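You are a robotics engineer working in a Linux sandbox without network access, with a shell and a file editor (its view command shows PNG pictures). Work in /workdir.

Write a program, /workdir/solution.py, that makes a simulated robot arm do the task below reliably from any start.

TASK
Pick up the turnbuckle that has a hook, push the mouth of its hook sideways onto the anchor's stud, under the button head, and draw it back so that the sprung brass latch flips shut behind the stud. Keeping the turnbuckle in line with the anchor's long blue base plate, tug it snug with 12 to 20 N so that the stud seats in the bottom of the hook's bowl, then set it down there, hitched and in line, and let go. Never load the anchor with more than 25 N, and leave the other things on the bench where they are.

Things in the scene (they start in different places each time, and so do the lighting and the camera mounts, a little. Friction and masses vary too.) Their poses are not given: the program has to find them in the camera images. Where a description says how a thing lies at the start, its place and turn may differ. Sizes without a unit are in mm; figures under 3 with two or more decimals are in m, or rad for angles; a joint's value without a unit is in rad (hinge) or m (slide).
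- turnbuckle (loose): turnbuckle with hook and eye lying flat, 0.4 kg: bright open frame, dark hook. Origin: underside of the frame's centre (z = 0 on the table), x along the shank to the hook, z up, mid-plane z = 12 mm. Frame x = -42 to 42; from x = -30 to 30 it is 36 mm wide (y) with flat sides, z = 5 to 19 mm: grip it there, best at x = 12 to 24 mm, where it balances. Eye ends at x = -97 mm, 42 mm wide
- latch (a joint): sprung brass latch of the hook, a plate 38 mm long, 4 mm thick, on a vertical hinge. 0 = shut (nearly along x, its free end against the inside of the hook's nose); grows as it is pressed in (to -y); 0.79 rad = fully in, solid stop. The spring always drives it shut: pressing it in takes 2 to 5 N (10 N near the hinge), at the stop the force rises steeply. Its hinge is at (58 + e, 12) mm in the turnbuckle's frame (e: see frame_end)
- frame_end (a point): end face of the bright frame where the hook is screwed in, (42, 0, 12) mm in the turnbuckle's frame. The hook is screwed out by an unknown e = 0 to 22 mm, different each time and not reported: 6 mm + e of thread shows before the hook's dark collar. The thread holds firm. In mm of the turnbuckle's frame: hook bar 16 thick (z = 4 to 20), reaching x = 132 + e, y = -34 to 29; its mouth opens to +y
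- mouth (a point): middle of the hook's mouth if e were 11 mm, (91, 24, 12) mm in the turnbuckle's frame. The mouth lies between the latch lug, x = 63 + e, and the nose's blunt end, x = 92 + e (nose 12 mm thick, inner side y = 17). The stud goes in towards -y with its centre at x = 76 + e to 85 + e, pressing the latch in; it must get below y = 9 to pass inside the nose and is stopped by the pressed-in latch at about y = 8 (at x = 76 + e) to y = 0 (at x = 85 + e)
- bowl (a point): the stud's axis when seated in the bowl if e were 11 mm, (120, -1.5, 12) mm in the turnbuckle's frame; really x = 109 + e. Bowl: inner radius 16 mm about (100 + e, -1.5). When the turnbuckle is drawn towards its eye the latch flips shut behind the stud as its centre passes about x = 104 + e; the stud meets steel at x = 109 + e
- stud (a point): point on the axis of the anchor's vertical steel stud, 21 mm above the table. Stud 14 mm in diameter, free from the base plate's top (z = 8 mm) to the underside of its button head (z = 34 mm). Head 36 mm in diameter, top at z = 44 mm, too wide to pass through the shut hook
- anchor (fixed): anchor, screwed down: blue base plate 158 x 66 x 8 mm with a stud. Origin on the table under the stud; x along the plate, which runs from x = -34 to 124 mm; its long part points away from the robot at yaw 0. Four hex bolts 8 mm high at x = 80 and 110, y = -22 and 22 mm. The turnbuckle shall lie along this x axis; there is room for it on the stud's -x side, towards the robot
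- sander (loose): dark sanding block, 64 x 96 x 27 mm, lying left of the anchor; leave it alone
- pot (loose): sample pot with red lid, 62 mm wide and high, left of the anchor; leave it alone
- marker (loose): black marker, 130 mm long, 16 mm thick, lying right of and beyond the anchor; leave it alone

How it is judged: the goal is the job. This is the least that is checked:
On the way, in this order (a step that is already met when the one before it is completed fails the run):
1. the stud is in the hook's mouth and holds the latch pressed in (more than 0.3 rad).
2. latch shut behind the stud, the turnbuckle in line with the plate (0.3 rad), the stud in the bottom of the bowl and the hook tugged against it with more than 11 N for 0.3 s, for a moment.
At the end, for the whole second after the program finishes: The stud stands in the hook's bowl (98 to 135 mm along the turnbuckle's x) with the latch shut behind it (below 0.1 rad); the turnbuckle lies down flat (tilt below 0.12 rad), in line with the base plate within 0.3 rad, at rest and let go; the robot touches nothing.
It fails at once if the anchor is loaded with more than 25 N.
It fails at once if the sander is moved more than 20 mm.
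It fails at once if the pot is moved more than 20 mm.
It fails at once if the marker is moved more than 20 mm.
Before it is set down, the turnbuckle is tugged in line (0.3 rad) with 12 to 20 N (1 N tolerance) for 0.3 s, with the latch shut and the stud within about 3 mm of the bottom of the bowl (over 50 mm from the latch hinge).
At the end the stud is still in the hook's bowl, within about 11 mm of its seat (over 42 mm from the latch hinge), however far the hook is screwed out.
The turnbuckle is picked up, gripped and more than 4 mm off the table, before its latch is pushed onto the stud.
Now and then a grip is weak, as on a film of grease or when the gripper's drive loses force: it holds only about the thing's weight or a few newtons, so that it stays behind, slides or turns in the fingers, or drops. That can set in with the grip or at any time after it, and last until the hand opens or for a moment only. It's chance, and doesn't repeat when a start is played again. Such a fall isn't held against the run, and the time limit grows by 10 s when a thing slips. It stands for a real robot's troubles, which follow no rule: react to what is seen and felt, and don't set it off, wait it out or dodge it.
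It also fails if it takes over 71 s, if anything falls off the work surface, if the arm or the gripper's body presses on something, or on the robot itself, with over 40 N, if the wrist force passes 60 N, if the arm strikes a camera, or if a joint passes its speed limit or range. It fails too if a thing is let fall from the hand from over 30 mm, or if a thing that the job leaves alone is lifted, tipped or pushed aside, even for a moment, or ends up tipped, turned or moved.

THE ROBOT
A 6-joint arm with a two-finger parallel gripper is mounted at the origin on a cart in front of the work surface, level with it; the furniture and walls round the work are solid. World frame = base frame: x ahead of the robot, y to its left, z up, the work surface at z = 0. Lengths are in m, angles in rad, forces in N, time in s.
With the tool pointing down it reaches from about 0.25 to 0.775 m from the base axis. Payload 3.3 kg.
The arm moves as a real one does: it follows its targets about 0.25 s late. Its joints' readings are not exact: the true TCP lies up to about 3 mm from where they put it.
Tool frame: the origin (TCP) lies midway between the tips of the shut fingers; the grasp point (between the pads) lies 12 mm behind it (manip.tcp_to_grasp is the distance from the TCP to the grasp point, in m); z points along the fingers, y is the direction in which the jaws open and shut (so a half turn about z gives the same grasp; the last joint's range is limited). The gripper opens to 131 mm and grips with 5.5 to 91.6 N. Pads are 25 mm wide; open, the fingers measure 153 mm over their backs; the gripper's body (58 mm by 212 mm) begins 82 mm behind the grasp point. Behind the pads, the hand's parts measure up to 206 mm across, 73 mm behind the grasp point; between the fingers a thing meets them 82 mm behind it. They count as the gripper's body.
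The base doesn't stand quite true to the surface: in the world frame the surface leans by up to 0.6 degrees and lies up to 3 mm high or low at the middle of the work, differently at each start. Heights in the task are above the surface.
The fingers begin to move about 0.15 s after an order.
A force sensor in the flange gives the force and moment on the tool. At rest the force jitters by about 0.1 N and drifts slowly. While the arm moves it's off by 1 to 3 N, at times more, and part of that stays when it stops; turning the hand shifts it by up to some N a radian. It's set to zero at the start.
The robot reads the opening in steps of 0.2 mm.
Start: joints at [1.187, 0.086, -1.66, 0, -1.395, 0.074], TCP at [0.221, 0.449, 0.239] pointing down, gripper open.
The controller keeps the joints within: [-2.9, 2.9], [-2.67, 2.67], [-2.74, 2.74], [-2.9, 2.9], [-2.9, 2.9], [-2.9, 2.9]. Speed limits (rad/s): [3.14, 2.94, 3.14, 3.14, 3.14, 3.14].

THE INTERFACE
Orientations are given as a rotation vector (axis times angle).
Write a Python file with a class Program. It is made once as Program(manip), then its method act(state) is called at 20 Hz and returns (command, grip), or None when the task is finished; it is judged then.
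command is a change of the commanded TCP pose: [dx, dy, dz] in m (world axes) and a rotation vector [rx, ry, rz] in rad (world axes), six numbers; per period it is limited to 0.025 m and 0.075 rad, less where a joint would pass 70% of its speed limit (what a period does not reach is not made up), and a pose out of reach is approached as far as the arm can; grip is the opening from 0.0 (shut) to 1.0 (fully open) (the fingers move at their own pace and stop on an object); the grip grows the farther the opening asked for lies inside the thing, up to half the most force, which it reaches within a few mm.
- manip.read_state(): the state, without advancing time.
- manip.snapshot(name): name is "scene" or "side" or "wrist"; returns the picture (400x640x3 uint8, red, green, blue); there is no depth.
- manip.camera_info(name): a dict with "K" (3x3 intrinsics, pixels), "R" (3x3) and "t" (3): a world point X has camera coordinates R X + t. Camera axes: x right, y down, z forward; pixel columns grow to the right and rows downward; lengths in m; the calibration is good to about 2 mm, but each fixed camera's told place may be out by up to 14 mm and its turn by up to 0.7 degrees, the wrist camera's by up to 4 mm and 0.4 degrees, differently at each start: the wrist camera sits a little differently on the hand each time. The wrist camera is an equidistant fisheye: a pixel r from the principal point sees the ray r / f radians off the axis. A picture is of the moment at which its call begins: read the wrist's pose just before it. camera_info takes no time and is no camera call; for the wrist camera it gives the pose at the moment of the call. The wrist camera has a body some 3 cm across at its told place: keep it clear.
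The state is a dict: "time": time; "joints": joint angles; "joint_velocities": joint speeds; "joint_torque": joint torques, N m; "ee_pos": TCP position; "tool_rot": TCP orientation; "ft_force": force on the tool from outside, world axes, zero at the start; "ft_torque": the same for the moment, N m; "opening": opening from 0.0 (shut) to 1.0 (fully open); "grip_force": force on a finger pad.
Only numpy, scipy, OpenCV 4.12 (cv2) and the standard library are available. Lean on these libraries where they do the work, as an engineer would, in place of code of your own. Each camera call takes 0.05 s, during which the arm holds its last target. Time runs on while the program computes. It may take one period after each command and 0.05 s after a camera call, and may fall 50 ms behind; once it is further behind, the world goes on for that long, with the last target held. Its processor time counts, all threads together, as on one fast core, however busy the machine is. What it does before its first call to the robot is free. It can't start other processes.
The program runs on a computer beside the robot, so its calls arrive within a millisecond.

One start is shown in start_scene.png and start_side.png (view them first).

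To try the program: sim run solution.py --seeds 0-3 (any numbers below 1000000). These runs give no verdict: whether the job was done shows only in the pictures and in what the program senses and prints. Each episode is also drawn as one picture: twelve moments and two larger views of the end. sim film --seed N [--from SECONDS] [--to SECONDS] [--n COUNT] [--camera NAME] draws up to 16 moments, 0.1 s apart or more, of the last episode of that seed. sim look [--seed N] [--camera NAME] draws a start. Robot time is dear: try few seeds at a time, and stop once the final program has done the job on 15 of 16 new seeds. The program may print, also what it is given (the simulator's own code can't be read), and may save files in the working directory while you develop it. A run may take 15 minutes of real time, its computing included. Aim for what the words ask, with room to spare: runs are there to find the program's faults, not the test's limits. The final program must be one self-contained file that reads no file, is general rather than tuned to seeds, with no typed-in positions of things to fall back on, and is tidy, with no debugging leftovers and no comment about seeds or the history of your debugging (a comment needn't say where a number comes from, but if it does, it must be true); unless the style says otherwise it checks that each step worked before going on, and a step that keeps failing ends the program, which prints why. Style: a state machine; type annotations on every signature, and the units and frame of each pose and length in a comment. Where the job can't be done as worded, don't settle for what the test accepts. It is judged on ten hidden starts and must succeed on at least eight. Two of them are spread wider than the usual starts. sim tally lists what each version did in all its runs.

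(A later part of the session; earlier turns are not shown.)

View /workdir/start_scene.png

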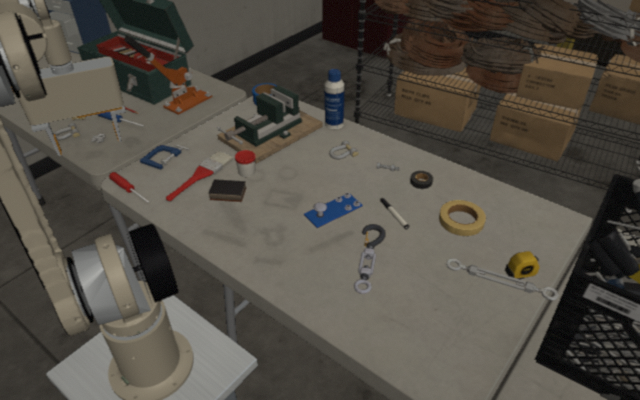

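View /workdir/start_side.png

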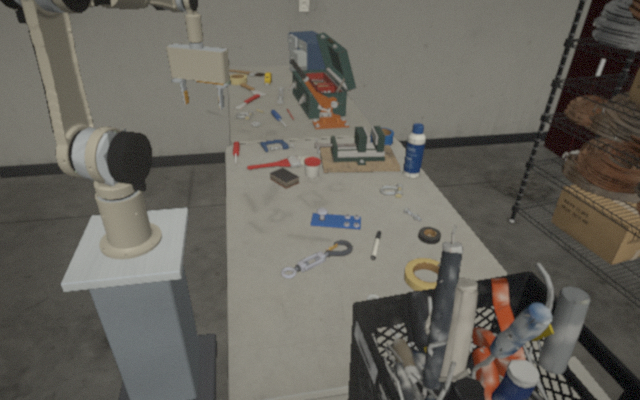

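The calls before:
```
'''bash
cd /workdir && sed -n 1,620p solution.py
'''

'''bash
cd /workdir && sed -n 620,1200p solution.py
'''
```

```text
"""Hitch the hook turnbuckle to the anchor's stud, tug it snug and set it down.

The wrist camera finds both parts by fitting their outlines to its pictures. The hook is
steered by its place relative to the stud in one and the same picture, so that errors of the
camera mount and of the joint readings cancel. The force sensor finds the table, guards the
moves and regulates the tug. If other things crowd the anchor, the turnbuckle is skewed about
the stud to miss them. When a step fails, as when the grip slips, the turnbuckle is put down
and taken afresh, and the job goes on from wherever the stud then stands.

Lengths are in m (written as multiples of MM), angles in rad, forces in N and times in s.
Frames:
  world   the robot's base: x ahead, y left, z up.
  tool    at the TCP: z along the fingers, y along the jaws; the camera is on its +x side.
  hook    the turnbuckle's frame moved along x by the screw-out e, so that the hook's shape
          does not depend on e: x towards the hook, mouth to +y, z = 0 at the underside.
  anchor  on the table under the stud: x along the base plate, z up.
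"""

from __future__ import annotations

from collections import Counter
from collections.abc import Callable, Generator
from dataclasses import dataclass
from enum import Enum, auto
from operator import itemgetter
from typing import Any

import cv2
import numpy as np
from scipy import ndimage
from scipy.interpolate import CubicSpline
from scipy.optimize import least_squares
from scipy.spatial import KDTree
from scipy.spatial.transform import Rotation

Array = np.ndarray
MM = 1e-3  # m
UP = np.array([0.0, 0.0, 1.0])

# The turnbuckle: m, hook frame.
MID_PLANE = 12 * MM  # height of the hook's middle
HOOK_BAR = MM * np.array([  # x, y and radius along the bar, from the collar to the nose
    [62.0, -6.8, 7.7], [72.0, -15.5, 7.8], [84.0, -22.4, 8.0], [100.0, -25.5, 8.0],
    [117.0, -18.5, 8.0], [124.0, -1.5, 8.0], [117.0, 15.1, 7.5], [107.0, 21.6, 6.7],
    [98.0, 22.8, 6.0]])
HOOK_MIDDLE = MM * np.array([90.0, 0.0, 12.0])
COLLAR_X = 51.5 * MM
COLLAR_RADIUS = 10.5 * MM
LATCH_HINGE = MM * np.array([58.0, 12.0, 12.0])
LATCH_LENGTH = 38 * MM
LATCH_SHUT_HEADING = 0.08  # rad from the x axis
NUT_X = -45.5 * MM  # middle of the dark lock nut at the eye's end, if e = 0
BODY_DISCS = MM * np.array(  # x, y and radius of discs that cover frame and eye, if e = 0
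    [[-76.0, 0.0, 21.0], [-48.0, 0.0, 11.0], [-33.0, 0.0, 14.0], [33.0, 0.0, 14.0],
     *([x, 0.0, 18.5] for x in range(-24, 25, 8))])
FRAME_WIDTH = 36 * MM
MAX_SCREW_OUT = 22 * MM
BALANCE_X = MM * np.array([12.0, 2.0])  # where it balances at the least and the most e
REST_PITCH = 0.032  # rad, when the hook lies on the base plate and the frame on the table

# The anchor: m, anchor frame.
PLATE_X = MM * np.array([-34.0, 124.0])  # from, to
PLATE_WIDTH = 66 * MM
PLATE_TOP = 8 * MM
HEAD_RADIUS = 18 * MM
HEAD_Z = 37 * MM  # middle of the head's rim
HEAD_RIM = 5 * MM  # height of the rim

# The stud's way into the hook: x, y in m, hook frame.
APPROACH = MM * np.array([81.0, 64.0])  # the stud's head is well clear of the hook
ENTRY = MM * np.array([81.0, 46.0])  # it is just clear
PUSH_PATH = MM * np.array([[81.0, 14.0], [84.0, 8.0]])  # between the nose and the latch's stop
DRAW_PATH = MM * np.array([[90.0, 3.0], [98.0, -1.0], [106.0, -1.5]])  # past the latch's tip
SEAT = MM * np.array([109.0, -1.5])
SLACK_SEAT = MM * np.array([107.5, -1.5])  # where it stands while the hook is set down

# The things to be left alone: m, heights above the table and sideways gaps.
SANDER_HEIGHT = 27 * MM
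POT_HEIGHT = 62 * MM
MARKER_HEIGHT = 16 * MM
WANTED_GAP = 12 * MM  # kept from them where there is room
LEAST_GAP = 1.5 * MM  # with less, the job cannot be done without moving them

# The skew is the turnbuckle's yaw in the anchor frame: rad.
MAX_SKEW = 0.29  # that still counts as in line
END_SKEWS = np.linspace(-0.27, 0.27, 37)  # tried for the tug and the final place
ENTRY_SKEWS = np.linspace(-0.9, 0.9, 37)  # tried for hooking on, relative to the end skew

# Perception.
HAND_ROW = 272  # the hand's body fills the wrist picture below this pixel row
FINGER_ROW = 212  # the fingers show below this one
BENCH_PATCH = np.s_[:220:4, 120:520:4]  # pixels that mostly show bare bench
MAP_CELL = 2.5 * MM  # of the top view in which the parts are searched for
MAP_X = np.arange(0.20, 0.90, MAP_CELL)  # m, world frame
MAP_Y = np.arange(-0.50, 0.45, MAP_CELL)  # m, world frame
LANE_X = np.arange(-0.26, 0.10, MAP_CELL)  # m, anchor frame: where other things are mapped
LANE_Y = np.arange(-0.35, 0.25, MAP_CELL)  # m, anchor frame
WIDE_SEARCH = (10, 6, 3, 2)  # pixels searched to each side of an outline, pass by pass
NEAR_SEARCH = (4, 2)
GRASP_SEARCH = (16, *WIDE_SEARCH)  # the closing fingers shift the turnbuckle
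EDGE_INSET = 0.22 * MM  # the anchor's shaded edges show this far inside their true places

# The robot.
PERIOD = 0.05  # s
MAX_STEP = 24 * MM  # per period
MAX_TURN = 0.07  # rad per period
MAX_OPENING = 131 * MM
FINGER_WIDTH = 25 * MM
FINGER_THICKNESS = 11 * MM
SETTLE_TIME = 1.0  # s, longest wait for the arm to catch up with its target
ARRIVED = 1.2 * MM  # from its target
MAX_STICTION = 6 * MM  # most by which the target must lead to free the joints in a contact

# Places of the TCP: m.
SURVEY_SPOTS = np.array([[0.51, -0.02, 0.29], [0.60, 0.04, 0.29], [0.39, -0.08, 0.29]])  # m, world
LANE_SPOT = MM * np.array([-185.0, 0.0, 270.0])  # anchor frame: the stud's -x side is in view
INSPECT_SPOT = MM * np.array([-30.0, 0.0, 110.0])  # hook frame: the whole turnbuckle is in view
CLEAR_HEIGHT = 60 * MM  # above the table, clear of turnbuckle and stud
TOUCH_RANGE = 10 * MM  # above and below the table as seen, within which it is felt for
TIP_CLEARANCE = 3 * MM  # above the table as felt, while the fingers close

# Heights of the turnbuckle's underside above the table: m.
LANDING_HEIGHT = 6 * MM  # at the bowl, just above where it rests on the base plate
TRIAL_HEIGHT = 7 * MM  # shows whether the grip holds
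RIDE_HEIGHT = 9 * MM  # the hook is midway between the base plate and the stud's head
CARRY_HEIGHT = 22 * MM  # clears the marker and the bolts
HIGH_CARRY_HEIGHT = 70 * MM  # clears the stud, the sander and the pot as well
MIN_HEAD_GAP = 12 * MM  # kept sideways from the stud's head at CARRY_HEIGHT

# Speeds: m/s.
TRAVEL_SPEED = 0.28
HOVER_SPEED = 0.13
CARRY_SPEED = 0.12
NEAR_SPEED = 0.06  # with the open fingers about the frame
LIFT_SPEED = 0.03
ALIGN_SPEED = 0.025
SLIDE_SPEED = 0.014
TOUCH_SPEED = 0.006
LANDING_SPEED = 0.003
TURN_SPEED = 0.7  # rad/s

# Forces: N.
TOUCH_FORCE = 2.5
MAX_RELEASE_LOAD = 10.0  # upwards, while the fingers open
MAX_CARRY_LOAD = 16.0
MAX_SLIDE_LOAD = 12.0
MAX_TUG_LOAD = 21.0
TUG_FORCE = 16.0
TUG_BAND = 2.0  # to either side of TUG_FORCE
TUG_TIME = 0.6  # s within the band
TUG_TIMEOUT = 7.0  # s
TUG_GAIN = 0.4 * MM  # m/s for each N of force error

# The grip: openings between the pads in m.
WIDE_OPENING = 60 * MM  # for the first grasp, while the camera's offset is unknown
NARROW_OPENING = 48 * MM  # from then on
GRIP_OPENING = 30 * MM  # grips firmly, yet the fingers cannot snap shut on a slipping frame
GAP_TOLERANCE = 3 * MM  # of the opening about FRAME_WIDTH
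MIN_GRIP_FORCE = 15.0  # N
MAX_SLIP = 4 * MM  # of the hook's middle, tool frame
MAX_SLIP_TURN = 0.06  # rad
MAX_SETBACKS = 4  # of any one state


# ---------------------------------------------------------------------------- geometry

@dataclass(frozen=True)
class Pose:
    """A frame's origin (m) and orientation in its parent frame."""

    pos: Array
    rot: Rotation

    @staticmethod
    def level(x: float, y: float, z: float, yaw: float) -> Pose:
        """An upright frame at x, y, z (m), turned by yaw (rad)."""
        return Pose(np.array([x, y, z]), Rotation.from_rotvec(yaw * UP))

    @property
    def ahead(self) -> Array:
        """The frame's x axis in the parent frame."""
        return self.rot.as_matrix()[:, 0]

    @property
    def yaw(self) -> float:
        """Heading (rad) of the frame's x axis in the parent frame."""
        x, y, _ = self.ahead
        return float(np.arctan2(y, x))

    def __matmul__(self, child: Pose) -> Pose:
        return Pose(self.apply(child.pos), self.rot * child.rot)

    def inv(self) -> Pose:
        return Pose(-self.rot.inv().apply(self.pos), self.rot.inv())

    def apply(self, points: Array) -> Array:
        """Points (m) of this frame in the parent frame."""
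        return points @ self.rot.as_matrix().T + self.pos

    def shifted(self, offset: Array) -> Pose:
        """The same pose moved by an offset (m, parent frame)."""
        return Pose(self.pos + offset, self.rot)

    def at_height(self, z: float) -> Pose:
        """The same pose at another z (m, parent frame)."""
        return Pose(np.r_[self.pos[:2], z], self.rot)

    def towards(self, other: Pose, share: float) -> Pose:
        """The pose that lies a share (0 to 1) of the way to another."""
        turn = (other.rot * self.rot.inv()).as_rotvec()
        return Pose(self.pos + share * (other.pos - self.pos),
                    Rotation.from_rotvec(share * turn) * self.rot)


def unit(vectors: Array) -> Array:
    return vectors / np.linalg.norm(vectors, axis=-1, keepdims=True)


def grid(xs: Array, ys: Array, z: float) -> Array:
    """Points (m) at height z, indexed by y, then x."""
    x, y = np.meshgrid(xs, ys)
    return np.stack([x, y, np.full_like(x, z)], axis=-1)


def bar_samples(count: int) -> tuple[Array, Array]:
    """Rows of x, y, radius (m, hook frame) along the hook's bar, and its unit tangents."""
    arc = np.r_[0.0, np.cumsum(np.linalg.norm(np.diff(HOOK_BAR[:, :2], axis=0), axis=1))]
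    spline = CubicSpline(arc, HOOK_BAR)
    along = np.linspace(0.0, arc[-1], count)
    return spline(along), unit(spline(along, 1)[:, :2])


def latch_points(angle: float) -> Array:
    """Points (m, hook frame) along the latch's blade when it is pressed in by an angle (rad)."""
    heading = LATCH_SHUT_HEADING - angle
    along = np.linspace(12 * MM, LATCH_LENGTH, 14)[:, None]
    return LATCH_HINGE + along * np.array([np.cos(heading), np.sin(heading), 0.0])


def turnbuckle_discs(screw_out: float) -> Array:
    """Rows of x, y, radius (m, hook frame): discs that cover the turnbuckle seen from above."""
    latch = latch_points(0.0) * [1, 1, 0] + 3 * MM * UP
    return np.vstack([bar_samples(20)[0], latch, [COLLAR_X, 0.0, COLLAR_RADIUS],
                      BODY_DISCS - [screw_out, 0.0, 0.0]])


def balance_x(screw_out: float) -> float:
    """Where the turnbuckle balances (m, hook frame) at a screw-out (m)."""
    return float(np.interp(screw_out, [0.0, MAX_SCREW_OUT], BALANCE_X))


def finger_discs(screw_out: float) -> Array:
    """Rows of x, y, radius (m, hook frame): discs that cover the fingers as they let go."""
    radius = FINGER_THICKNESS / 2
    return np.array([[balance_x(screw_out) + along * (FINGER_WIDTH / 2 - radius),
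                      side * (NARROW_OPENING / 2 + radius), radius]
                     for along in (-1.2, 0.0, 1.2) for side in (-1, 1)])


# An outline has one row per edge point of a part, in m and in the part's frame:
# x, y, z of the centre of the edge's rounding, x, y of the outward normal, the rounding's
# radius, and half the height of the upright wall at that point.

def hook_outline() -> Array:
    """Both sides of the bar, the nose's round end and the collar's free side."""
    rows = [[x, y, MID_PLANE, -side * ty, side * tx, radius, 0.0]
            for (x, y, radius), (tx, ty) in zip(*bar_samples(44)) for side in (-1, 1)]
    x, y, radius = HOOK_BAR[-1]
    rows += [[x, y, MID_PLANE, np.cos(a), np.sin(a), radius, 0.0] for a in (2.0, 2.4, 2.8, 3.2)]
    rows += [[COLLAR_X + offset, 0.0, MID_PLANE, 0.0, -1.0, COLLAR_RADIUS, 0.0]
             for offset in (-1.5 * MM, 1.5 * MM)]
    return np.array(rows)


def plate_outline() -> Array:
    """The four sides of the base plate, leaving out the stretch beside the bolts."""
    z, rounding, wall = PLATE_TOP / 2, 1.5 * MM, 1.5 * MM
    inset = rounding + EDGE_INSET
    rows = [[x, side * (PLATE_WIDTH / 2 - inset), z, 0.0, side, rounding, wall]
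            for x in np.linspace(-29, 65, 24) * MM for side in (-1, 1)]
    rows += [[x - side * inset, y, z, side, 0.0, rounding, wall]
             for y in np.linspace(-28, 28, 14) * MM for x, side in zip(PLATE_X, (-1, 1))]
    return np.array(rows)


def head_outline() -> Array:
    """The rim of the stud's button head."""
    radius = HEAD_RADIUS - EDGE_INSET
    return np.array([[radius * np.cos(a), radius * np.sin(a), HEAD_Z,
                      np.cos(a), np.sin(a), 0.0, HEAD_RIM / 2]
                     for a in np.linspace(0, 2 * np.pi, 32, endpoint=False)])


HOOK_OUTLINE = hook_outline()
PLATE_OUTLINE = plate_outline()
HEAD_OUTLINE = head_outline()


# ---------------------------------------------------------------------------- perception

class Picture:
    """A wrist camera picture, with the camera's and the tool's poses at its moment."""

    def __init__(self, image: Array, camera: dict[str, Array], tool: Pose) -> None:
        self.tool = tool  # world frame
        self.intrinsics = np.asarray(camera["K"])
        self.rotation, self.translation = np.asarray(camera["R"]), np.asarray(camera["t"])
        self.eye = -self.rotation.T @ self.translation  # m, world frame
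        smooth = cv2.GaussianBlur(image[:HAND_ROW].astype(np.float32), (0, 0), 0.7)
        # Each colour is scaled so that the bare bench reads 1, whatever the lighting.
        self.red, self.green, blue = (colour / max(float(np.median(colour[BENCH_PATCH])), 1.0)
                                      for colour in cv2.split(smooth))
        self.value = cv2.max(cv2.max(self.red, self.green), blue)  # low on the hook, not the plate
        self.blueness = (blue - self.red) / (self.value + 0.1)  # plate > 0, brass < 0

    def project(self, points: Array) -> Array:
        """Pixels (column, row) of points (m, world frame) in the equidistant fisheye."""
        local = points @ self.rotation.T + self.translation
        off_axis = np.hypot(local[..., :1], local[..., 1:2]) + 1e-12
        angles = local[..., :2] * np.arctan2(off_axis, local[..., 2:]) / off_axis
        return angles * np.diag(self.intrinsics)[:2] + self.intrinsics[:2, 2]

    @staticmethod
    def read(channel: Array, pixels: Array) -> Array:
        """A channel at a 2-D grid of pixels; NaN where they are out of view."""
        return cv2.remap(channel, pixels.astype(np.float32), None, cv2.INTER_LINEAR,
                         borderMode=cv2.BORDER_CONSTANT, borderValue=np.nan)

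    def sample(self, channel: Array, points: Array) -> Array:
        """A channel at a 2-D grid of points (m, world frame)."""
        return self.read(channel, self.project(points))

    def behind_head(self, points: Array, anchor: Pose) -> Array:
        """Which points (m, world frame) the stud's head hides, or nearly hides."""
        head = anchor.apply(HEAD_Z * UP)
        rays = points - self.eye
        crossing = self.eye + rays * (head[2] - self.eye[2]) / rays[..., 2:]
        return np.linalg.norm(crossing - head, axis=-1) < HEAD_RADIUS + 3 * MM


@dataclass(frozen=True)
class Edges:
    """An outline, and a channel that falls by more than `step` per pixel on leaving it."""

    outline: Array
    channel: Array
    step: float


def silhouette(outline: Array, pose: Pose, eye: Array) -> tuple[Array, Array]:
    """Where an outline at a pose shows from an eye: points (m) and normals, all world frame."""
    centres = pose.apply(outline[:, :3])
    tangents = pose.rot.apply(np.c_[-outline[:, 4], outline[:, 3], np.zeros(len(outline))])
    normals = unit(np.cross(centres - eye, tangents))
    points = centres + outline[:, 5:6] * normals
    points[:, 2] += outline[:, 6] * np.sign(normals[:, 2])
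    return points, normals


def match_edges(picture: Picture, edges: Edges, pose: Pose, reach: int) -> tuple[Array, ...]:
    """Search `reach` pixels to each side of an outline at a pose (world frame).

    Returns, for the outline's points that are in view: the points (m, part's frame), the
    pixel normals, the pixels of the steepest falls, and whether these are steep enough.
    """
    points, normals = silhouette(edges.outline, pose, picture.eye)
    pixels = picture.project(points)
    across = unit(picture.project(points + MM * normals) - pixels)
    offsets = np.arange(-reach - 1, reach + 1.25, 0.5)
    profiles = picture.read(edges.channel, pixels[:, None] + offsets[:, None] * across[:, None])
    seen = np.isfinite(profiles).all(axis=1)
    falls = np.nan_to_num(profiles[:, :-2] - profiles[:, 2:])
    rows, best = np.arange(len(falls)), falls[:, 1:-1].argmax(axis=1) + 1
    before, peak, after = (falls[rows, best + i] for i in (-1, 0, 1))
    fraction = 0.5 * (after - before) / np.maximum(2 * peak - before - after, 1e-6)
    found = pixels + (offsets[best + 1] + 0.5 * np.clip(fraction, -1, 1))[:, None] * across
    return pose.inv().apply(points)[seen], across[seen], found[seen], peak[seen] > edges.step


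def fit_pose(picture: Picture, parts: list[Edges], guess: Pose,
             reaches: tuple[int, ...]) -> tuple[Pose, float]:
    """Fit x, y, z and yaw of a part (world frame); also the share of its outline that fits."""
    def moved(change: Array) -> Pose:  # x, y, z in mm and yaw in 0.01 rad
        return Pose(guess.pos + MM * change[:3],
                    Rotation.from_rotvec(0.01 * change[3] * UP) * guess.rot)

    def misfit(change: Array) -> Array:  # pixels; the last four hold weakly to the guess
        gaps = picture.project(moved(change).apply(points[hit])) - found[hit]
        return np.r_[np.sum(gaps * across[hit], axis=1), 0.02 * change]

    change, share = np.zeros(4), 0.0
    for reach in reaches:
        matches = [match_edges(picture, edges, moved(change), reach) for edges in parts]
        points, across, found, hit = (np.concatenate(column) for column in zip(*matches))
        if hit.sum() < 25:
            return guess, 0.0
        fit = least_squares(misfit, change, loss="cauchy", f_scale=0.15 * reach + 0.2,
                            ftol=1e-3, max_nfev=12)
        change, share = fit.x, float(np.sum(np.abs(fit.fun[:-4]) < 1.0) / len(hit))
    return moved(change), share


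def fit_hook(picture: Picture, guess: Pose, anchor: Pose, reaches: tuple[int, ...]) -> Pose | None:
    """The hook frame near a guess, or None if it isn't there. All poses in the world frame."""
    points, _ = silhouette(HOOK_OUTLINE, guess, picture.eye)
    outline = HOOK_OUTLINE[~picture.behind_head(points, anchor)]
    hook, share = fit_pose(picture, [Edges(outline, -picture.value, 0.06)], guess, reaches)
    return hook if share > 0.65 else None


def fit_anchor(picture: Picture, guess: Pose) -> Pose | None:
    """The anchor frame near a guess, or None if it isn't there. Poses in the world frame."""
    parts = [Edges(PLATE_OUTLINE, picture.blueness, 0.06), Edges(HEAD_OUTLINE, picture.red, 0.08)]
    anchor, share = fit_pose(picture, parts, guess, WIDE_SEARCH)
    return anchor if share > 0.4 else None


def search_anchor(picture: Picture) -> Pose | None:
    """Search the bench for a blue patch of the base plate's size: its pose in the world frame."""
    points = grid(MAP_X, MAP_Y, PLATE_TOP / 2)
    blue = picture.sample(picture.blueness, points) > 0.2
    contours, _ = cv2.findContours(blue.astype(np.uint8), cv2.RETR_EXTERNAL, cv2.CHAIN_APPROX_NONE)
    for contour in sorted(contours, key=cv2.contourArea, reverse=True):
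        corners = cv2.boxPoints(cv2.minAreaRect(contour)) * MAP_CELL + points[0, 0, :2]
        short, long = sorted(np.diff(corners[:3], axis=0), key=np.linalg.norm)
        if (abs(np.linalg.norm(short) - PLATE_WIDTH) > 12 * MM
                or abs(np.linalg.norm(long) - np.ptp(PLATE_X)) > 15 * MM):
            continue
        middle = corners.mean(axis=0)
        axis = unit(long) * np.sign(long @ middle)  # the long part points away from the robot
        guess = Pose.level(*(middle - PLATE_X.mean() * axis), 0.0, np.arctan2(axis[1], axis[0]))
        anchor = fit_anchor(picture, guess)
        if anchor is not None:
            return anchor
    return None


def hook_template(yaw: float) -> Array:
    """Top view of the hook at a yaw (rad), centred on its middle: a dark and a brass layer."""
    fine = 4  # drawn at this multiple of the map's resolution
    size = 53 * fine
    layers = np.zeros((2, size, size), np.float32)
    turn = Rotation.from_rotvec(yaw * UP).as_matrix()[:2, :2]

    def stroke(layer: int, start: Array, end: Array, width: float) -> None:  # m, hook frame
        ends = (np.array([start, end]) - HOOK_MIDDLE[:2]) @ turn.T * fine / MAP_CELL + size / 2
        cv2.line(layers[layer], *ends.astype(int).tolist(), 1.0, round(width * fine / MAP_CELL))

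    bar = np.vstack([[COLLAR_X, 0.0, HOOK_BAR[0, 2]], bar_samples(20)[0]])
    for start, end in zip(bar, bar[1:]):
        stroke(0, start[:2], end[:2], 2 * start[2])
    stroke(1, LATCH_HINGE[:2], latch_points(0.0)[-1, :2], 6 * MM)
    return cv2.resize(cv2.merge(list(layers)), None, fx=1 / fine, fy=1 / fine,
                      interpolation=cv2.INTER_AREA)


def search_hook(picture: Picture, anchor: Pose) -> Pose | None:
    """Search the bench for the dark hook with its brass latch. Poses in the world frame."""
    points = grid(MAP_X, MAP_Y, MID_PLANE)
    pixels = picture.project(points)
    dark = np.clip(2.5 * (0.9 - picture.read(picture.value, pixels)), 0, 1)
    brass = np.clip(-3 * (picture.read(picture.blueness, pixels) + 0.2), 0, 1)
    top_view = np.nan_to_num(cv2.merge([dark, brass]))
    candidates = []
    for yaw in np.linspace(-np.pi, np.pi, 36, endpoint=False):
        template = hook_template(yaw)
        _, score, _, (column, row) = cv2.minMaxLoc(
            cv2.matchTemplate(top_view, template, cv2.TM_CCOEFF_NORMED))
        half = len(template) // 2
        middle = Pose.level(*points[row + half, column + half], yaw)
        candidates.append((score, Pose(middle.apply(-HOOK_MIDDLE), middle.rot)))
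    for _, guess in sorted(candidates, key=itemgetter(0), reverse=True)[:6]:
        hook = fit_hook(picture, guess, anchor, WIDE_SEARCH)
        # The latch must show as well, unless the stud's head can hide it.
        if hook is not None and (measure_latch(picture, hook, anchor) is not None
                                 or head_gap(hook, anchor)[0] < 0):
            return hook
    return None


def measure_screw_out(picture: Picture, hook: Pose) -> float | None:
    """The screw-out e (m), from how far behind the hook (world frame) the dark lock nut lies."""
    screw_outs = np.arange(-4 * MM, MAX_SCREW_OUT + 4 * MM, 0.5 * MM)
    flanks = MM * np.array([-8.0, -7.0, 7.0, 8.0])  # y of the nut's sides, clear of the thread

    def brightness(offset: float) -> Array:  # of the flanks, an offset (m) from the nut's middle
        points = hook.apply(grid(NUT_X + offset - screw_outs, flanks, 18 * MM))
        return picture.sample(picture.value, points).mean(axis=0)

    contrast = (np.mean([brightness(offset * MM) for offset in (-6, -5, 5, 6)], axis=0)
                - np.mean([brightness(offset * MM) for offset in (-2, -1, 0, 1, 2)], axis=0))
    contrast = np.nan_to_num(contrast)
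    if contrast.max() < 0.15:
        return None
    return float(np.clip(screw_outs[contrast.argmax()], 0.0, MAX_SCREW_OUT))


def measure_latch(picture: Picture, hook: Pose, anchor: Pose) -> float | None:
    """How far the latch is pressed in (rad), or None if it is hidden. Poses: world frame."""
    angles = np.arange(-0.15, 0.85, 0.02)
    points = hook.apply(np.array([latch_points(angle) for angle in angles]))
    brass = picture.sample(picture.blueness, points) < -0.25
    votes = np.sum(brass & ~picture.behind_head(points, anchor), axis=1)
    return float(angles[votes >= 0.8 * votes.max()].mean()) if votes.max() >= 3 else None


@dataclass(frozen=True)
class Clutter:
    """The things to be left alone, seen from above: points x, y (m, anchor frame)."""

    tall: KDTree  # those that reach above the turnbuckle at CARRY_HEIGHT
    every: KDTree


def blobs(mask: Array, width: float) -> Array:
    """The patches of a top view's mask that are more than a width (m) wide somewhere."""
    widths = 2 * MAP_CELL * ndimage.distance_transform_edt(mask)
    return ndimage.binary_propagation(widths > width, np.ones((3, 3)), mask)


def bench_area(value: Array) -> Array:
    """Where a top view shows the bench, not the floor: the hull of its largest bright patch."""
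    bright = ndimage.binary_opening(value > 0.8, iterations=2).astype(np.uint8)
    contours, _ = cv2.findContours(bright, cv2.RETR_EXTERNAL, cv2.CHAIN_APPROX_SIMPLE)
    hull = cv2.convexHull(max(contours, key=cv2.contourArea))
    return cv2.fillConvexPoly(np.zeros_like(bright), hull, 1) > 0


def map_clutter(picture: Picture, anchor: Pose, hook: Pose) -> Clutter:
    """Map the dark sander, the pot's red lid and the black and white marker. Poses: world."""
    def top_view(channel: Array, height: float) -> Array:  # at a height (m) above the table
        return picture.sample(channel[:FINGER_ROW], anchor.apply(grid(LANE_X, LANE_Y, height)))

    cells = grid(LANE_X, LANE_Y, 0.0)
    plate_x, plate_y = np.abs(cells[..., 0] - PLATE_X.mean()), np.abs(cells[..., 1])
    on_plate = (plate_x < np.ptp(PLATE_X) / 2 + 5 * MM) & (plate_y < PLATE_WIDTH / 2 + 5 * MM)
    discs = np.vstack([turnbuckle_discs(0.0), turnbuckle_discs(MAX_SCREW_OUT)])
    distance, nearest = KDTree(discs[:, :2]).query((hook.inv() @ anchor).apply(cells)[..., :2])
    on_turnbuckle = distance < discs[nearest, 2] + 10 * MM
    other = bench_area(top_view(picture.value, SANDER_HEIGHT)) & ~on_plate & ~on_turnbuckle

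    sander = blobs(other & (top_view(picture.value, SANDER_HEIGHT) < 0.72), 30 * MM)
    pot = blobs(top_view(picture.red - picture.green, POT_HEIGHT) > 0.3, 48 * MM)
    value = np.nan_to_num(top_view(picture.value, MARKER_HEIGHT), nan=1.0)
    ridge = cv2.morphologyEx(value, cv2.MORPH_TOPHAT, np.ones((13, 13), np.uint8))
    marker = blobs(other & ((value < 0.6) | ((value > 1.1) & (ridge > 0.15))), 9 * MM)
    return Clutter(KDTree(cells[sander | pot, :2]), KDTree(cells[sander | pot | marker, :2]))


# ---------------------------------------------------------------------------- planning

FINGERS_DOWN = Rotation.from_rotvec([np.pi, 0.0, 0.0])  # the tool frame in a level frame


def hook_at(stud: Array, skew: float, height: float = RIDE_HEIGHT) -> Pose:
    """The hook (anchor frame) at a skew (rad) and height (m), the stud at x, y (m, hook frame)."""
    return Pose.level(0.0, 0.0, height, skew) @ Pose.level(-stud[0], -stud[1], 0.0, 0.0)


def swing(start: float, end: float) -> list[Pose]:
    """Hook poses (anchor frame) that turn about the latched stud from skew to skew (rad)."""
    skews = np.linspace(start, end, 1 + int(np.ceil(abs(end - start) / 0.06)))
    return [hook_at(DRAW_PATH[-1], skew) for skew in skews]


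def stud_in(hook: Pose, anchor: Pose) -> Array:
    """The stud's x, y (m) in the hook frame. Both poses in the world frame."""
    return hook.inv().apply(anchor.apply((RIDE_HEIGHT + MID_PLANE) * UP))[:2]


def hook_distance(one: Pose, other: Pose) -> float:
    """How far apart (m) the hook's middle is in two poses of the same parent frame."""
    return float(np.linalg.norm(one.apply(HOOK_MIDDLE) - other.apply(HOOK_MIDDLE)))


def is_in_hook(stud: Array) -> bool:
    """Whether the stud (m, hook frame) is in the hook's mouth or further in."""
    ring = np.vstack([HOOK_BAR[:, :2], MM * np.array([[94.0, 34.0], [62.0, 34.0]])])
    return cv2.pointPolygonTest(ring.astype(np.float32), stud.tolist(), False) > 0


def tipped_up(hook: Pose) -> Pose:
    """A level hook pose (world frame) pitched about its bowl, as it lies on the base plate."""
    turn = Rotation.from_rotvec([0.0, -REST_PITCH, 0.0])
    pivot = np.r_[SEAT, MID_PLANE]
    return hook @ Pose(pivot - turn.apply(pivot), turn)


def resting(hook: Pose, anchor: Pose) -> Pose:
    """A level hook pose as it lies: tipped up if it is on the base plate. World frame."""
    x, y, _ = (anchor.inv() @ hook).apply(HOOK_BAR * [1, 1, 0]).T
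    on_plate = np.any((x > PLATE_X[0]) & (x < PLATE_X[1]) & (np.abs(y) < PLATE_WIDTH / 2))
    return tipped_up(hook) if on_plate else hook


def head_gap(hook: Pose, anchor: Pose) -> tuple[float, Array]:
    """The sideways gap (m) from turnbuckle to stud head, and the direction (world) to widen it."""
    discs = turnbuckle_discs(MAX_SCREW_OUT / 2)
    spokes = discs[:, :2] - stud_in(hook, anchor)
    gaps = np.linalg.norm(spokes, axis=1) - discs[:, 2] - HEAD_RADIUS
    return float(gaps.min()), hook.rot.apply(np.r_[unit(spokes[gaps.argmin()]), 0.0])


def clutter_gap(things: KDTree, discs: Array, hooks: list[Pose]) -> float:
    """The least gap (m) from things to discs (hook frame) over hook poses (anchor frame)."""
    centres = np.array([hook.apply(discs * [1, 1, 0])[:, :2] for hook in hooks])
    return float(np.min(things.query(centres)[0] - discs[:, 2])) - MAP_CELL / 2


def plan_skews(things: KDTree, discs: Array) -> tuple[float, float, float]:
    """The least entry and end skews (rad) at which discs miss the things, and the gap left (m)."""
    def end_gap(skew: float) -> float:
        hooks = [hook_at(stud, skew) for stud in (DRAW_PATH[-1], SEAT)]
        return min(clutter_gap(things, discs, hooks), WANTED_GAP)

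    def entry_gap(skew: float) -> float:
        studs = [*np.linspace(APPROACH, PUSH_PATH[0], 6), PUSH_PATH[1], *DRAW_PATH]
        hooks = [hook_at(stud, skew) for stud in studs] + swing(skew, end)
        return min(clutter_gap(things, discs, hooks), end_gap(end))
```

```text

    end = max(sorted(END_SKEWS, key=abs), key=end_gap)
    entry = max((end + offset for offset in sorted(ENTRY_SKEWS, key=abs)), key=entry_gap)
    return entry, end, entry_gap(entry)


# ---------------------------------------------------------------------------- the arm

Motion = Generator[Pose, None, None]  # yields the TCP's target (world frame) for each period


class Arm:
    """Moves and sensing. All poses, directions and forces are in the world frame."""

    def __init__(self, manip: Any) -> None:
        self.manip = manip
        self.state: dict[str, Any] = manip.read_state()
        self.target = self.tool  # the commanded TCP pose
        self.opening = MAX_OPENING  # m, as ordered
        self.tare = np.zeros(3)  # N

    @property
    def tool(self) -> Pose:
        """The measured TCP pose."""
        return Pose(np.array(self.state["ee_pos"]), Rotation.from_rotvec(self.state["tool_rot"]))

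    @property
    def load(self) -> Array:
        """Force (N) on the tool, less the tare."""
        return np.asarray(self.state["ft_force"]) - self.tare

    @property
    def gap(self) -> float:
        """Distance (m) between the pads."""
        return float(self.state["opening"]) * MAX_OPENING

    def command(self, wanted: Pose) -> tuple[Array, float]:
        """The command that takes the target to a pose, as far as one period allows."""
        shift = wanted.pos - self.target.pos
        turn = (wanted.rot * self.target.rot.inv()).as_rotvec()
        share = 1 / max(1.0, np.linalg.norm(shift) / MAX_STEP, np.linalg.norm(turn) / MAX_TURN)
        self.target = self.target.towards(wanted, share)
        return share * np.r_[shift, turn], self.opening / MAX_OPENING

    def look(self) -> Picture:
        """Take a wrist picture; this holds the target for one period."""
        self.state = self.manip.read_state()
        camera = self.manip.camera_info("wrist")
        return Picture(self.manip.snapshot("wrist"), camera, self.tool)

    def halt(self) -> Motion:
        """Stop where the TCP is; a rise is let finish, so as not to come back down on anything."""
        yield self.tool.at_height(max(self.tool.pos[2], self.target.pos[2]))

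    def wait(self, duration: float) -> Motion:
        """Hold the target for a duration (s)."""
        for _ in range(round(duration / PERIOD)):
            yield self.target

    def settle(self) -> Motion:
        """Wait until the arm stands still at its target; a joint that reverses sticks a while."""
        for _ in range(round(SETTLE_TIME / PERIOD)):
            before = self.tool.pos
            yield self.target
            if (np.linalg.norm(self.tool.pos - before) < 0.2 * MM
                    and np.linalg.norm(self.tool.pos - self.target.pos) < ARRIVED):
                return

    def zero_force(self) -> Motion:
        """Take the present force as the tare."""
        readings = []
        for _ in range(4):
            yield self.target
            readings.append(self.state["ft_force"])
        self.tare = np.mean(readings, axis=0)

    def move(self, goal: Pose, speed: float, eased: bool = True) -> Motion:
        """Lead the target straight to a pose at a mean speed (m/s), easing in and out or not."""
        start = self.target
        duration = max(np.linalg.norm(goal.pos - start.pos) / speed,
                       (goal.rot * start.rot.inv()).magnitude() / TURN_SPEED,
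                       0.4 if eased else PERIOD)
        for share in np.linspace(0, 1, int(np.ceil(duration / PERIOD)) + 1)[1:]:
            yield start.towards(goal, share * share * (3 - 2 * share) if eased else share)

    def go(self, goal: Pose, speed: float) -> Motion:
        """Move to a pose at a mean speed (m/s) and settle there."""
        yield from self.move(goal, speed)
        yield from self.settle()

    def travel(self, goal: Pose, speed: float) -> Motion:
        """Go through free air, and make up for what the controller has cut from the commands."""
        for _ in range(2):
            yield from self.go(goal, speed)
            if np.linalg.norm(self.tool.pos - goal.pos) < 2 * MM:
                return
            self.target = self.tool

    def sink(self, bottom: float, speed: float) -> Generator[Pose, None, bool]:
        """Sink at a speed (m/s) until something bears, at most to a z (m); whether it bore."""
        for _ in range(round(((self.target.pos[2] - bottom) / speed + SETTLE_TIME) / PERIOD)):
            if self.load[2] > TOUCH_FORCE:
                yield self.target.at_height(self.tool.pos[2])
                return True
            if self.tool.pos[2] < bottom + ARRIVED:
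                break
            yield self.target.at_height(max(self.target.pos[2] - speed * PERIOD, bottom))
        return False

    def back_off(self, direction: Array, clearance: float) -> Motion:
        """Leave a contact that pushes along a direction, and stop a clearance (m) away from it."""
        goal = Pose(self.tool.pos + clearance * direction, self.target.rot)
        for lead in np.linspace(0.0, MAX_STICTION, 12):
            if self.load @ direction < TOUCH_FORCE:
                break
            yield goal.shifted(lead * direction)
        yield goal
        yield from self.settle()

    def set_fingers(self, opening: float) -> Motion:
        """Order an opening (m) and wait until the fingers have stopped."""
        self.opening = opening
        yield from self.wait(0.3)
        for _ in range(15):
            before = self.gap
            yield from self.wait(0.1)
            if abs(self.gap - before) < 0.3 * MM:
                return


# ---------------------------------------------------------------------------- the job

class State(Enum):
    FIND_ANCHOR = auto()
    FIND_HOOK = auto()
    MAP_LANE = auto()
    INSPECT = auto()
    PLAN = auto()
    GRASP = auto()
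    LIFT = auto()
    CARRY = auto()
    ALIGN = auto()
    PUSH_ON = auto()
    DRAW_BACK = auto()
    LINE_UP = auto()
    TUG = auto()
    SET_DOWN = auto()
    VERIFY = auto()
    RECOVER = auto()
    DONE = auto()
    STOPPED = auto()


# Where a failed state leads; from any other it is RECOVER.
FALLBACKS = {State.FIND_ANCHOR: State.FIND_ANCHOR, State.FIND_HOOK: State.FIND_HOOK,
             State.MAP_LANE: State.FIND_ANCHOR, State.INSPECT: State.FIND_HOOK,
             State.VERIFY: State.INSPECT}

Step = Generator[Pose, None, State]  # a motion that ends by naming the next state


class Setback(Exception):
    """A step did not work; the message says why."""


class Program:
    """The state machine: each state checks its own result, or raises a Setback."""

    anchor: Pose  # world frame, as last seen
    hook: Pose  # world frame, as last seen
    held: Pose  # the hook in the tool frame, as last seen
    gripped: Pose  # the hook in the tool frame when the fingers closed
    clutter: Clutter  # anchor frame
    screw_out: float  # m
    footprint: Array  # discs that cover turnbuckle and fingers: x, y, radius in m, hook frame
    entry_skew: float  # rad, while hooking on
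    end_skew: float  # rad, for the tug and the final place
    grasp_level: float  # m, world z of the TCP when the fingers closed

    def __init__(self, manip: Any) -> None:
        self.arm = Arm(manip)
        self.planned = False
        self.holding = False
        self.tugged = False
        self.straddle = WIDE_OPENING  # m, opening about the frame
        self.jaw_offset = 0.0  # m, hook frame: y at which the camera puts a centred TCP
        self.steps: dict[State, Callable[[], Step]] = {
            State.FIND_ANCHOR: self.find_anchor, State.FIND_HOOK: self.find_hook,
            State.MAP_LANE: self.map_lane, State.INSPECT: self.inspect, State.PLAN: self.plan,
            State.GRASP: self.grasp, State.LIFT: self.lift, State.CARRY: self.carry,
            State.ALIGN: self.align, State.PUSH_ON: self.push_on, State.DRAW_BACK: self.draw_back,
            State.LINE_UP: self.line_up, State.TUG: self.tug, State.SET_DOWN: self.set_down,
            State.VERIFY: self.verify, State.RECOVER: self.recover}
        self.targets = self.run()

    def act(self, state: dict[str, Any]) -> tuple[Array, float] | None:
        self.arm.state = state
        target = next(self.targets, None)
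        return None if target is None else self.arm.command(target)

    def run(self) -> Motion:
        """Step through the states until the job is done or has to be stopped."""
        state = State.FIND_ANCHOR
        setbacks: Counter[State] = Counter()
        while state not in (State.DONE, State.STOPPED):
            try:
                state = yield from self.steps[state]()
            except Setback as setback:
                self.report(f"{state.name} failed: {setback}")
                setbacks[state] += 1
                yield from self.arm.halt()
                if setbacks[state] < MAX_SETBACKS:
                    state = FALLBACKS.get(state, State.RECOVER)
                else:
                    self.report(f"stopping, {state.name} keeps failing: {setback}")
                    yield from self.put_down()
                    yield from self.release()
                    state = State.STOPPED

    def report(self, message: str) -> None:
        print(f"{self.arm.state['time']:5.1f} s  {message}")

    @property
    def stud(self) -> Array:
        """The stud's x, y (m, hook frame), as last seen."""
        return stud_in(self.hook, self.anchor)

    @property
    def skew(self) -> float:
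        """The turnbuckle's yaw (rad, anchor frame), as last seen."""
        return (self.anchor.inv() @ self.hook).yaw

    # ---- checks

    def feel_grip(self) -> None:
        """A Setback unless the pads press firmly on the frame's flat sides."""
        if abs(self.arm.gap - FRAME_WIDTH) > GAP_TOLERANCE:
            raise Setback(f"the pads are {self.arm.gap / MM:.0f} mm apart, not on the frame")
        if self.arm.state["grip_force"] < MIN_GRIP_FORCE:
            raise Setback(f"the grip presses with only {self.arm.state['grip_force']:.0f} N")

    def see_grip(self, picture: Picture) -> None:
        """Update the held hook's pose from a picture; a Setback if it has slipped."""
        hook = fit_hook(picture, picture.tool @ self.held, self.anchor, NEAR_SEARCH)
        if hook is None:
            raise Setback("the hook is no longer where it was held")
        self.hook, self.held = hook, picture.tool.inv() @ hook
        slip = hook_distance(self.held, self.gripped)
        if slip > MAX_SLIP or (self.held.rot * self.gripped.rot.inv()).magnitude() > MAX_SLIP_TURN:
            raise Setback(f"the hook has slipped {slip / MM:.0f} mm in the fingers")

    def see_hook_and_anchor(self) -> Picture:
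        """Update the held hook's pose and the anchor's from one picture."""
        picture = self.arm.look()
        anchor = fit_anchor(picture, self.anchor)
        if anchor is None:
            raise Setback("the anchor is not where it was seen")
        self.anchor = anchor
        self.see_grip(picture)
        return picture

    def check_latched(self, picture: Picture, max_play: float) -> None:
        """A Setback unless the latch is shut and the stud within a play (m) of its seat."""
        play = np.linalg.norm(self.stud - SEAT)
        latch = measure_latch(picture, self.hook, self.anchor)
        if play > max_play:
            raise Setback(f"the stud is {play / MM:.0f} mm from its seat")
        if latch is None or latch > 0.1:
            raise Setback("the latch is not seen shut")

    def check_in_line(self) -> None:
        """A Setback unless the turnbuckle is in line with the base plate, as planned."""
        if abs(self.skew) > MAX_SKEW or abs(self.skew - self.end_skew) > 0.12:
            raise Setback("the turnbuckle is out of line with the base plate")

    # ---- motions

    def tool_for(self, hook: Pose) -> Pose:
        """The TCP pose that puts the held hook at a pose. Both in the world frame."""
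        return hook @ self.held.inv()

    def watched(self, motion: Motion, max_load: float) -> Motion:
        """Run a motion with the turnbuckle in hand, watching the force (N) and the grip."""
        for count, target in enumerate(motion, 1):
            load = np.linalg.norm(self.arm.load)
            if load > max_load:
                yield self.arm.tool  # take back the target's lead
                raise Setback(f"met an unexpected force of {load:.0f} N")
            self.feel_grip()
            yield target
            if count % 4 == 0:
                self.see_grip(self.arm.look())

    def slide(self, path: list[Pose], speed: float = SLIDE_SPEED) -> Motion:
        """Move the held hook through poses (anchor frame), the TCP at a speed (m/s)."""
        def motion() -> Motion:
            for hook in path:
                goal = self.tool_for(self.anchor @ hook)
                yield from self.arm.move(goal, speed, eased=False)
            yield from self.arm.settle()

        yield from self.watched(motion(), MAX_SLIDE_LOAD)

    def survey(self, search: Callable[[Picture], Pose | None],
               name: str) -> Generator[Pose, None, Pose]:
        """Look down on the bench from high above until a search gives a pose (world frame)."""
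        for spot in SURVEY_SPOTS:
            yield from self.arm.travel(Pose(spot, FINGERS_DOWN), TRAVEL_SPEED)
            pose = search(self.arm.look())
            if pose is not None:
                return pose
        raise Setback(f"cannot see the {name}")

    def look_over(self) -> Generator[Pose, None, Picture]:
        """Hover squarely over the lying turnbuckle; update its pose, and the anchor's if near."""
        for _ in range(3):
            expected = Pose.level(*self.hook.pos, self.hook.yaw)
            yield from self.arm.travel(expected @ Pose(INSPECT_SPOT, FINGERS_DOWN), TRAVEL_SPEED)
            picture = self.arm.look()
            if np.linalg.norm(expected.apply(HOOK_MIDDLE) - self.anchor.pos) < 0.12:
                self.anchor = fit_anchor(picture, self.anchor) or self.anchor
            hook = (fit_hook(picture, expected, self.anchor, WIDE_SEARCH)
                    or search_hook(picture, self.anchor))
            hook = hook and fit_hook(picture, resting(hook, self.anchor), self.anchor, NEAR_SEARCH)
            if hook is None:
                break
            self.hook = hook
            if np.linalg.norm(hook.pos - expected.pos) < 15 * MM:
                return picture
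        raise Setback("the hook is not where it was last seen")

    def put_down(self) -> Motion:
        """Lower whatever is still in the fingers until it is borne or back at the grasp level."""
        arm = self.arm
        yield from arm.settle()
        if self.holding and arm.gap > GRIP_OPENING + MM:
            above_plate = self.grasp_level + 1.5 * PLATE_TOP  # m, world z; slower from there
            if not (yield from arm.sink(above_plate, SLIDE_SPEED)):
                yield from arm.sink(self.grasp_level, TOUCH_SPEED)

    def release(self) -> Motion:
        """Open the fingers and raise them clear."""
        arm = self.arm
        yield from arm.wait(0.15)
        if self.holding:
            if arm.load[2] > MAX_RELEASE_LOAD:  # fingertips pressed on the table wedge as they open
                yield from arm.back_off(UP, TIP_CLEARANCE / 2)
            self.hook = (arm.tool @ self.held).at_height(self.grasp_level - TIP_CLEARANCE)
            self.holding = False
        yield from arm.set_fingers(self.straddle)
        yield from arm.move(arm.target.shifted(CLEAR_HEIGHT * UP), NEAR_SPEED)

    # ---- states

    def find_anchor(self) -> Step:
        """Find the anchor's base plate on the bench."""
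        self.anchor = yield from self.survey(search_anchor, "anchor")
        return State.FIND_HOOK

    def find_hook(self) -> Step:
        """Find the turnbuckle by its hook."""
        def search(picture: Picture) -> Pose | None:
            return search_hook(picture, self.anchor)

        self.hook = yield from self.survey(search, "hook")
        return State.INSPECT if self.planned else State.MAP_LANE

    def map_lane(self) -> Step:
        """See from straight above what lies about the place where the turnbuckle is to go."""
        yield from self.arm.travel(self.anchor @ Pose(LANE_SPOT, FINGERS_DOWN), TRAVEL_SPEED)
        picture = self.arm.look()
        anchor = fit_anchor(picture, self.anchor)
        if anchor is None:
            raise Setback("the anchor is not where it was seen")
        self.anchor, self.clutter = anchor, map_clutter(picture, anchor, self.hook)
        return State.INSPECT

    def inspect(self) -> Step:
        """Measure the turnbuckle from close by."""
        self.arm.opening = self.straddle
        picture = yield from self.look_over()
        if self.planned:
            return State.GRASP
        screw_out = measure_screw_out(picture, self.hook)
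        if screw_out is None:
            raise Setback("cannot see the turnbuckle's lock nut")
        self.screw_out = screw_out
        return State.PLAN

    def plan(self) -> Step:
        """Choose the skews at which neither turnbuckle nor fingers touch the other things."""
        self.footprint = np.vstack([turnbuckle_discs(self.screw_out), finger_discs(self.screw_out)])
        self.entry_skew, self.end_skew, gap = plan_skews(self.clutter.every, self.footprint)
        yield self.arm.target
        if gap < LEAST_GAP:
            self.report("stopping: the turnbuckle cannot be hitched in line with the base plate "
                        "without moving something that must be left alone")
            return State.STOPPED
        self.report(f"hooking on at {self.entry_skew:+.2f} rad and tugging at {self.end_skew:+.2f} "
                    f"rad to the base plate, at least {gap / MM:.0f} mm clear of other things")
        self.planned = True
        return State.GRASP

    def grasp(self) -> Step:
        """Straddle the frame where it balances, feel for the table, and close just above it."""
        arm = self.arm
        self.tugged = False
        on_frame = np.array([balance_x(self.screw_out), self.jaw_offset, 0.0])  # m, hook frame
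        spot = self.hook @ Pose(on_frame, FINGERS_DOWN)  # world frame
        yield from arm.move(spot.shifted(CLEAR_HEIGHT * UP), HOVER_SPEED)
        yield from arm.go(spot.shifted(TOUCH_RANGE * UP), NEAR_SPEED)
        yield from arm.zero_force()
        if not (yield from arm.sink(spot.pos[2] - TOUCH_RANGE, TOUCH_SPEED)):
            raise Setback("the fingers did not find the table")
        yield from arm.back_off(UP, TIP_CLEARANCE)
        self.grasp_level = arm.tool.pos[2]
        yield from arm.set_fingers(GRIP_OPENING)
        self.feel_grip()
        picture = arm.look()
        hook = fit_hook(picture, self.hook, self.anchor, GRASP_SEARCH)
        if hook is None:
            raise Setback("cannot see the hook in the hand")
        self.hook = hook
        self.held = self.gripped = picture.tool.inv() @ hook
        self.jaw_offset, self.straddle = self.held.inv().pos[1], NARROW_OPENING
        self.holding = True
        return State.LIFT

    def lift(self) -> Step:
        """Raise the turnbuckle; close to the stud, no higher than fits under its head."""
        arm = self.arm
        if head_gap(self.hook, self.anchor)[0] < MIN_HEAD_GAP:
            self.see_hook_and_anchor()
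            raised = Pose.level(*self.hook.pos[:2], self.anchor.pos[2] + RIDE_HEIGHT, self.hook.yaw)
            yield from self.watched(arm.go(self.tool_for(raised), SLIDE_SPEED), MAX_SLIDE_LOAD)
            yield from arm.zero_force()
            self.see_hook_and_anchor()
            if is_in_hook(self.stud):
                return self.resume()
            gap, away = head_gap(self.hook, self.anchor)
            clear = arm.target.shifted((1.5 * MIN_HEAD_GAP - gap) * away)
            yield from self.watched(arm.go(clear, SLIDE_SPEED), MAX_SLIDE_LOAD)
        else:  # a first short lift, which leaves the pads on the frame if it stays behind
            trial = arm.target.at_height(self.grasp_level + TRIAL_HEIGHT)
            yield from self.watched(arm.go(trial, LIFT_SPEED), MAX_SLIDE_LOAD)
            self.see_grip(arm.look())
        aloft = arm.target.at_height(self.grasp_level + CARRY_HEIGHT)
        yield from self.watched(arm.go(aloft, LIFT_SPEED), MAX_SLIDE_LOAD)
        yield from arm.zero_force()
        self.see_grip(arm.look())
        return State.CARRY

    def resume(self) -> State:
        """The state that goes on from where the stud already stands in the hook."""
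        x, y = self.stud
        if x > SEAT[0] - 7 * MM:
            return State.LINE_UP
        past_nose = x > DRAW_PATH[0, 0] and y < PUSH_PATH[0, 1]
        return State.DRAW_BACK if past_nose or y < 5 * MM else State.PUSH_ON

    def carry(self) -> Step:
        """Bring the hook's mouth beside the stud: low, unless something tall is in the way."""
        start = self.arm.target
        goal = self.tool_for(self.anchor @ hook_at(APPROACH, self.entry_skew))
        goal = goal.at_height(start.pos[2])
        hooks = [start.towards(goal, share) @ self.held for share in np.linspace(0.04, 1, 25)]
        route = [goal]
        if (min(head_gap(hook, self.anchor)[0] for hook in hooks) < MIN_HEAD_GAP
                or clutter_gap(self.clutter.tall, self.footprint,
                               [self.anchor.inv() @ hook for hook in hooks]) < WANTED_GAP):
            high = self.grasp_level + HIGH_CARRY_HEIGHT
            route = [start.at_height(high), goal.at_height(high), goal]
        for pose in route:
            yield from self.watched(self.arm.go(pose, CARRY_SPEED), MAX_CARRY_LOAD)
        return State.ALIGN

    def align(self) -> Step:
        """Servo the hook until its mouth faces the free part of the stud."""
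        for _ in range(5):
            yield from self.arm.zero_force()
            self.see_hook_and_anchor()
            goal = self.anchor @ hook_at(ENTRY, self.entry_skew)
            if hook_distance(self.hook, goal) < 1.8 * MM:
                return State.PUSH_ON
            yield from self.watched(self.arm.go(self.tool_for(goal), ALIGN_SPEED), MAX_SLIDE_LOAD)
        raise Setback("the hook does not come to rest beside the stud")

    def push_on(self) -> Step:
        """Push the mouth sideways onto the stud until the latch is well pressed in."""
        y = self.stud[1]
        lead_in = [np.array([ENTRY[0], y]), PUSH_PATH[0]] if y > PUSH_PATH[0, 1] else []
        yield from self.slide([hook_at(stud, self.entry_skew) for stud in [*lead_in, PUSH_PATH[1]]])
        self.see_hook_and_anchor()
        miss = np.linalg.norm(self.stud - PUSH_PATH[1])
        if miss > 4 * MM:
            raise Setback(f"the stud is {miss / MM:.0f} mm from its place in the mouth")
        return State.DRAW_BACK

    def draw_back(self) -> Step:
        """Draw the hook back until the latch has flipped shut behind the stud."""
        ahead = DRAW_PATH[DRAW_PATH[:, 0] > self.stud[0]]
        yield from self.slide([hook_at(stud, self.entry_skew) for stud in ahead])
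        self.check_latched(self.see_hook_and_anchor(), 6 * MM)
        return State.LINE_UP

    def line_up(self) -> Step:
        """Turn the turnbuckle about the stud into line, the stud free just short of its seat."""
        for _ in range(3):
            yield from self.slide(swing(self.skew, self.end_skew), ALIGN_SPEED)
            picture = self.see_hook_and_anchor()
            if np.linalg.norm(self.stud - DRAW_PATH[-1]) < 1.8 * MM:
                self.check_latched(picture, 6 * MM)
                self.check_in_line()
                return State.TUG
        raise Setback("the stud does not come to stand free in the bowl")

    def tug(self) -> Step:
        """Pull towards the eye until the force has stayed in its band long enough."""
        arm = self.arm
        along = self.hook.ahead

        def pull() -> Motion:
            in_band = 0.0  # s
            for _ in range(round(TUG_TIMEOUT / PERIOD)):
                error = (arm.load - TUG_FORCE * along) * [1, 1, 0]
                in_band = in_band + PERIOD if abs(error @ along) < TUG_BAND else 0.0
                if in_band > TUG_TIME:
                    return
                yield arm.target.shifted(TUG_GAIN * PERIOD * error)
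            raise Setback("the pull does not settle in its band")

        yield from arm.zero_force()
        yield from self.watched(pull(), MAX_TUG_LOAD)
        force = arm.load @ along
        self.check_latched(self.see_hook_and_anchor(), 2.5 * MM)
        self.check_in_line()
        self.tugged = True
        self.report(f"tugged snug with {force:.1f} N")
        return State.SET_DOWN

    def set_down(self) -> Step:
        """Ease off, tip the turnbuckle as it will lie, lower it until it is borne, and let go."""
        arm = self.arm
        yield from arm.back_off(self.hook.ahead, SEAT[0] - SLACK_SEAT[0])
        for height in (RIDE_HEIGHT, LANDING_HEIGHT):  # the joints break loose before it lands
            lying = tipped_up(self.anchor @ hook_at(SLACK_SEAT, self.end_skew, height))
            yield from self.watched(arm.go(self.tool_for(lying), SLIDE_SPEED), MAX_SLIDE_LOAD)
        if not (yield from arm.sink(arm.target.pos[2] - 1.5 * LANDING_HEIGHT, LANDING_SPEED)):
            raise Setback("the turnbuckle did not land")
        yield from self.release()
        return State.VERIFY

    def verify(self) -> Step:
        """Look at the result from above."""
        picture = yield from self.look_over()
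        self.check_latched(picture, 6 * MM)
        self.check_in_line()
        self.report(f"done: latched, the stud {np.linalg.norm(self.stud - SEAT) / MM:.1f} mm from "
                    f"its seat, {self.skew:+.2f} rad to the base plate")
        return State.DONE

    def recover(self) -> Step:
        """Put the turnbuckle down and let go, to see afresh how it lies."""
        yield from self.put_down()
        yield from self.release()
        return State.VERIFY if self.tugged else State.INSPECT
```

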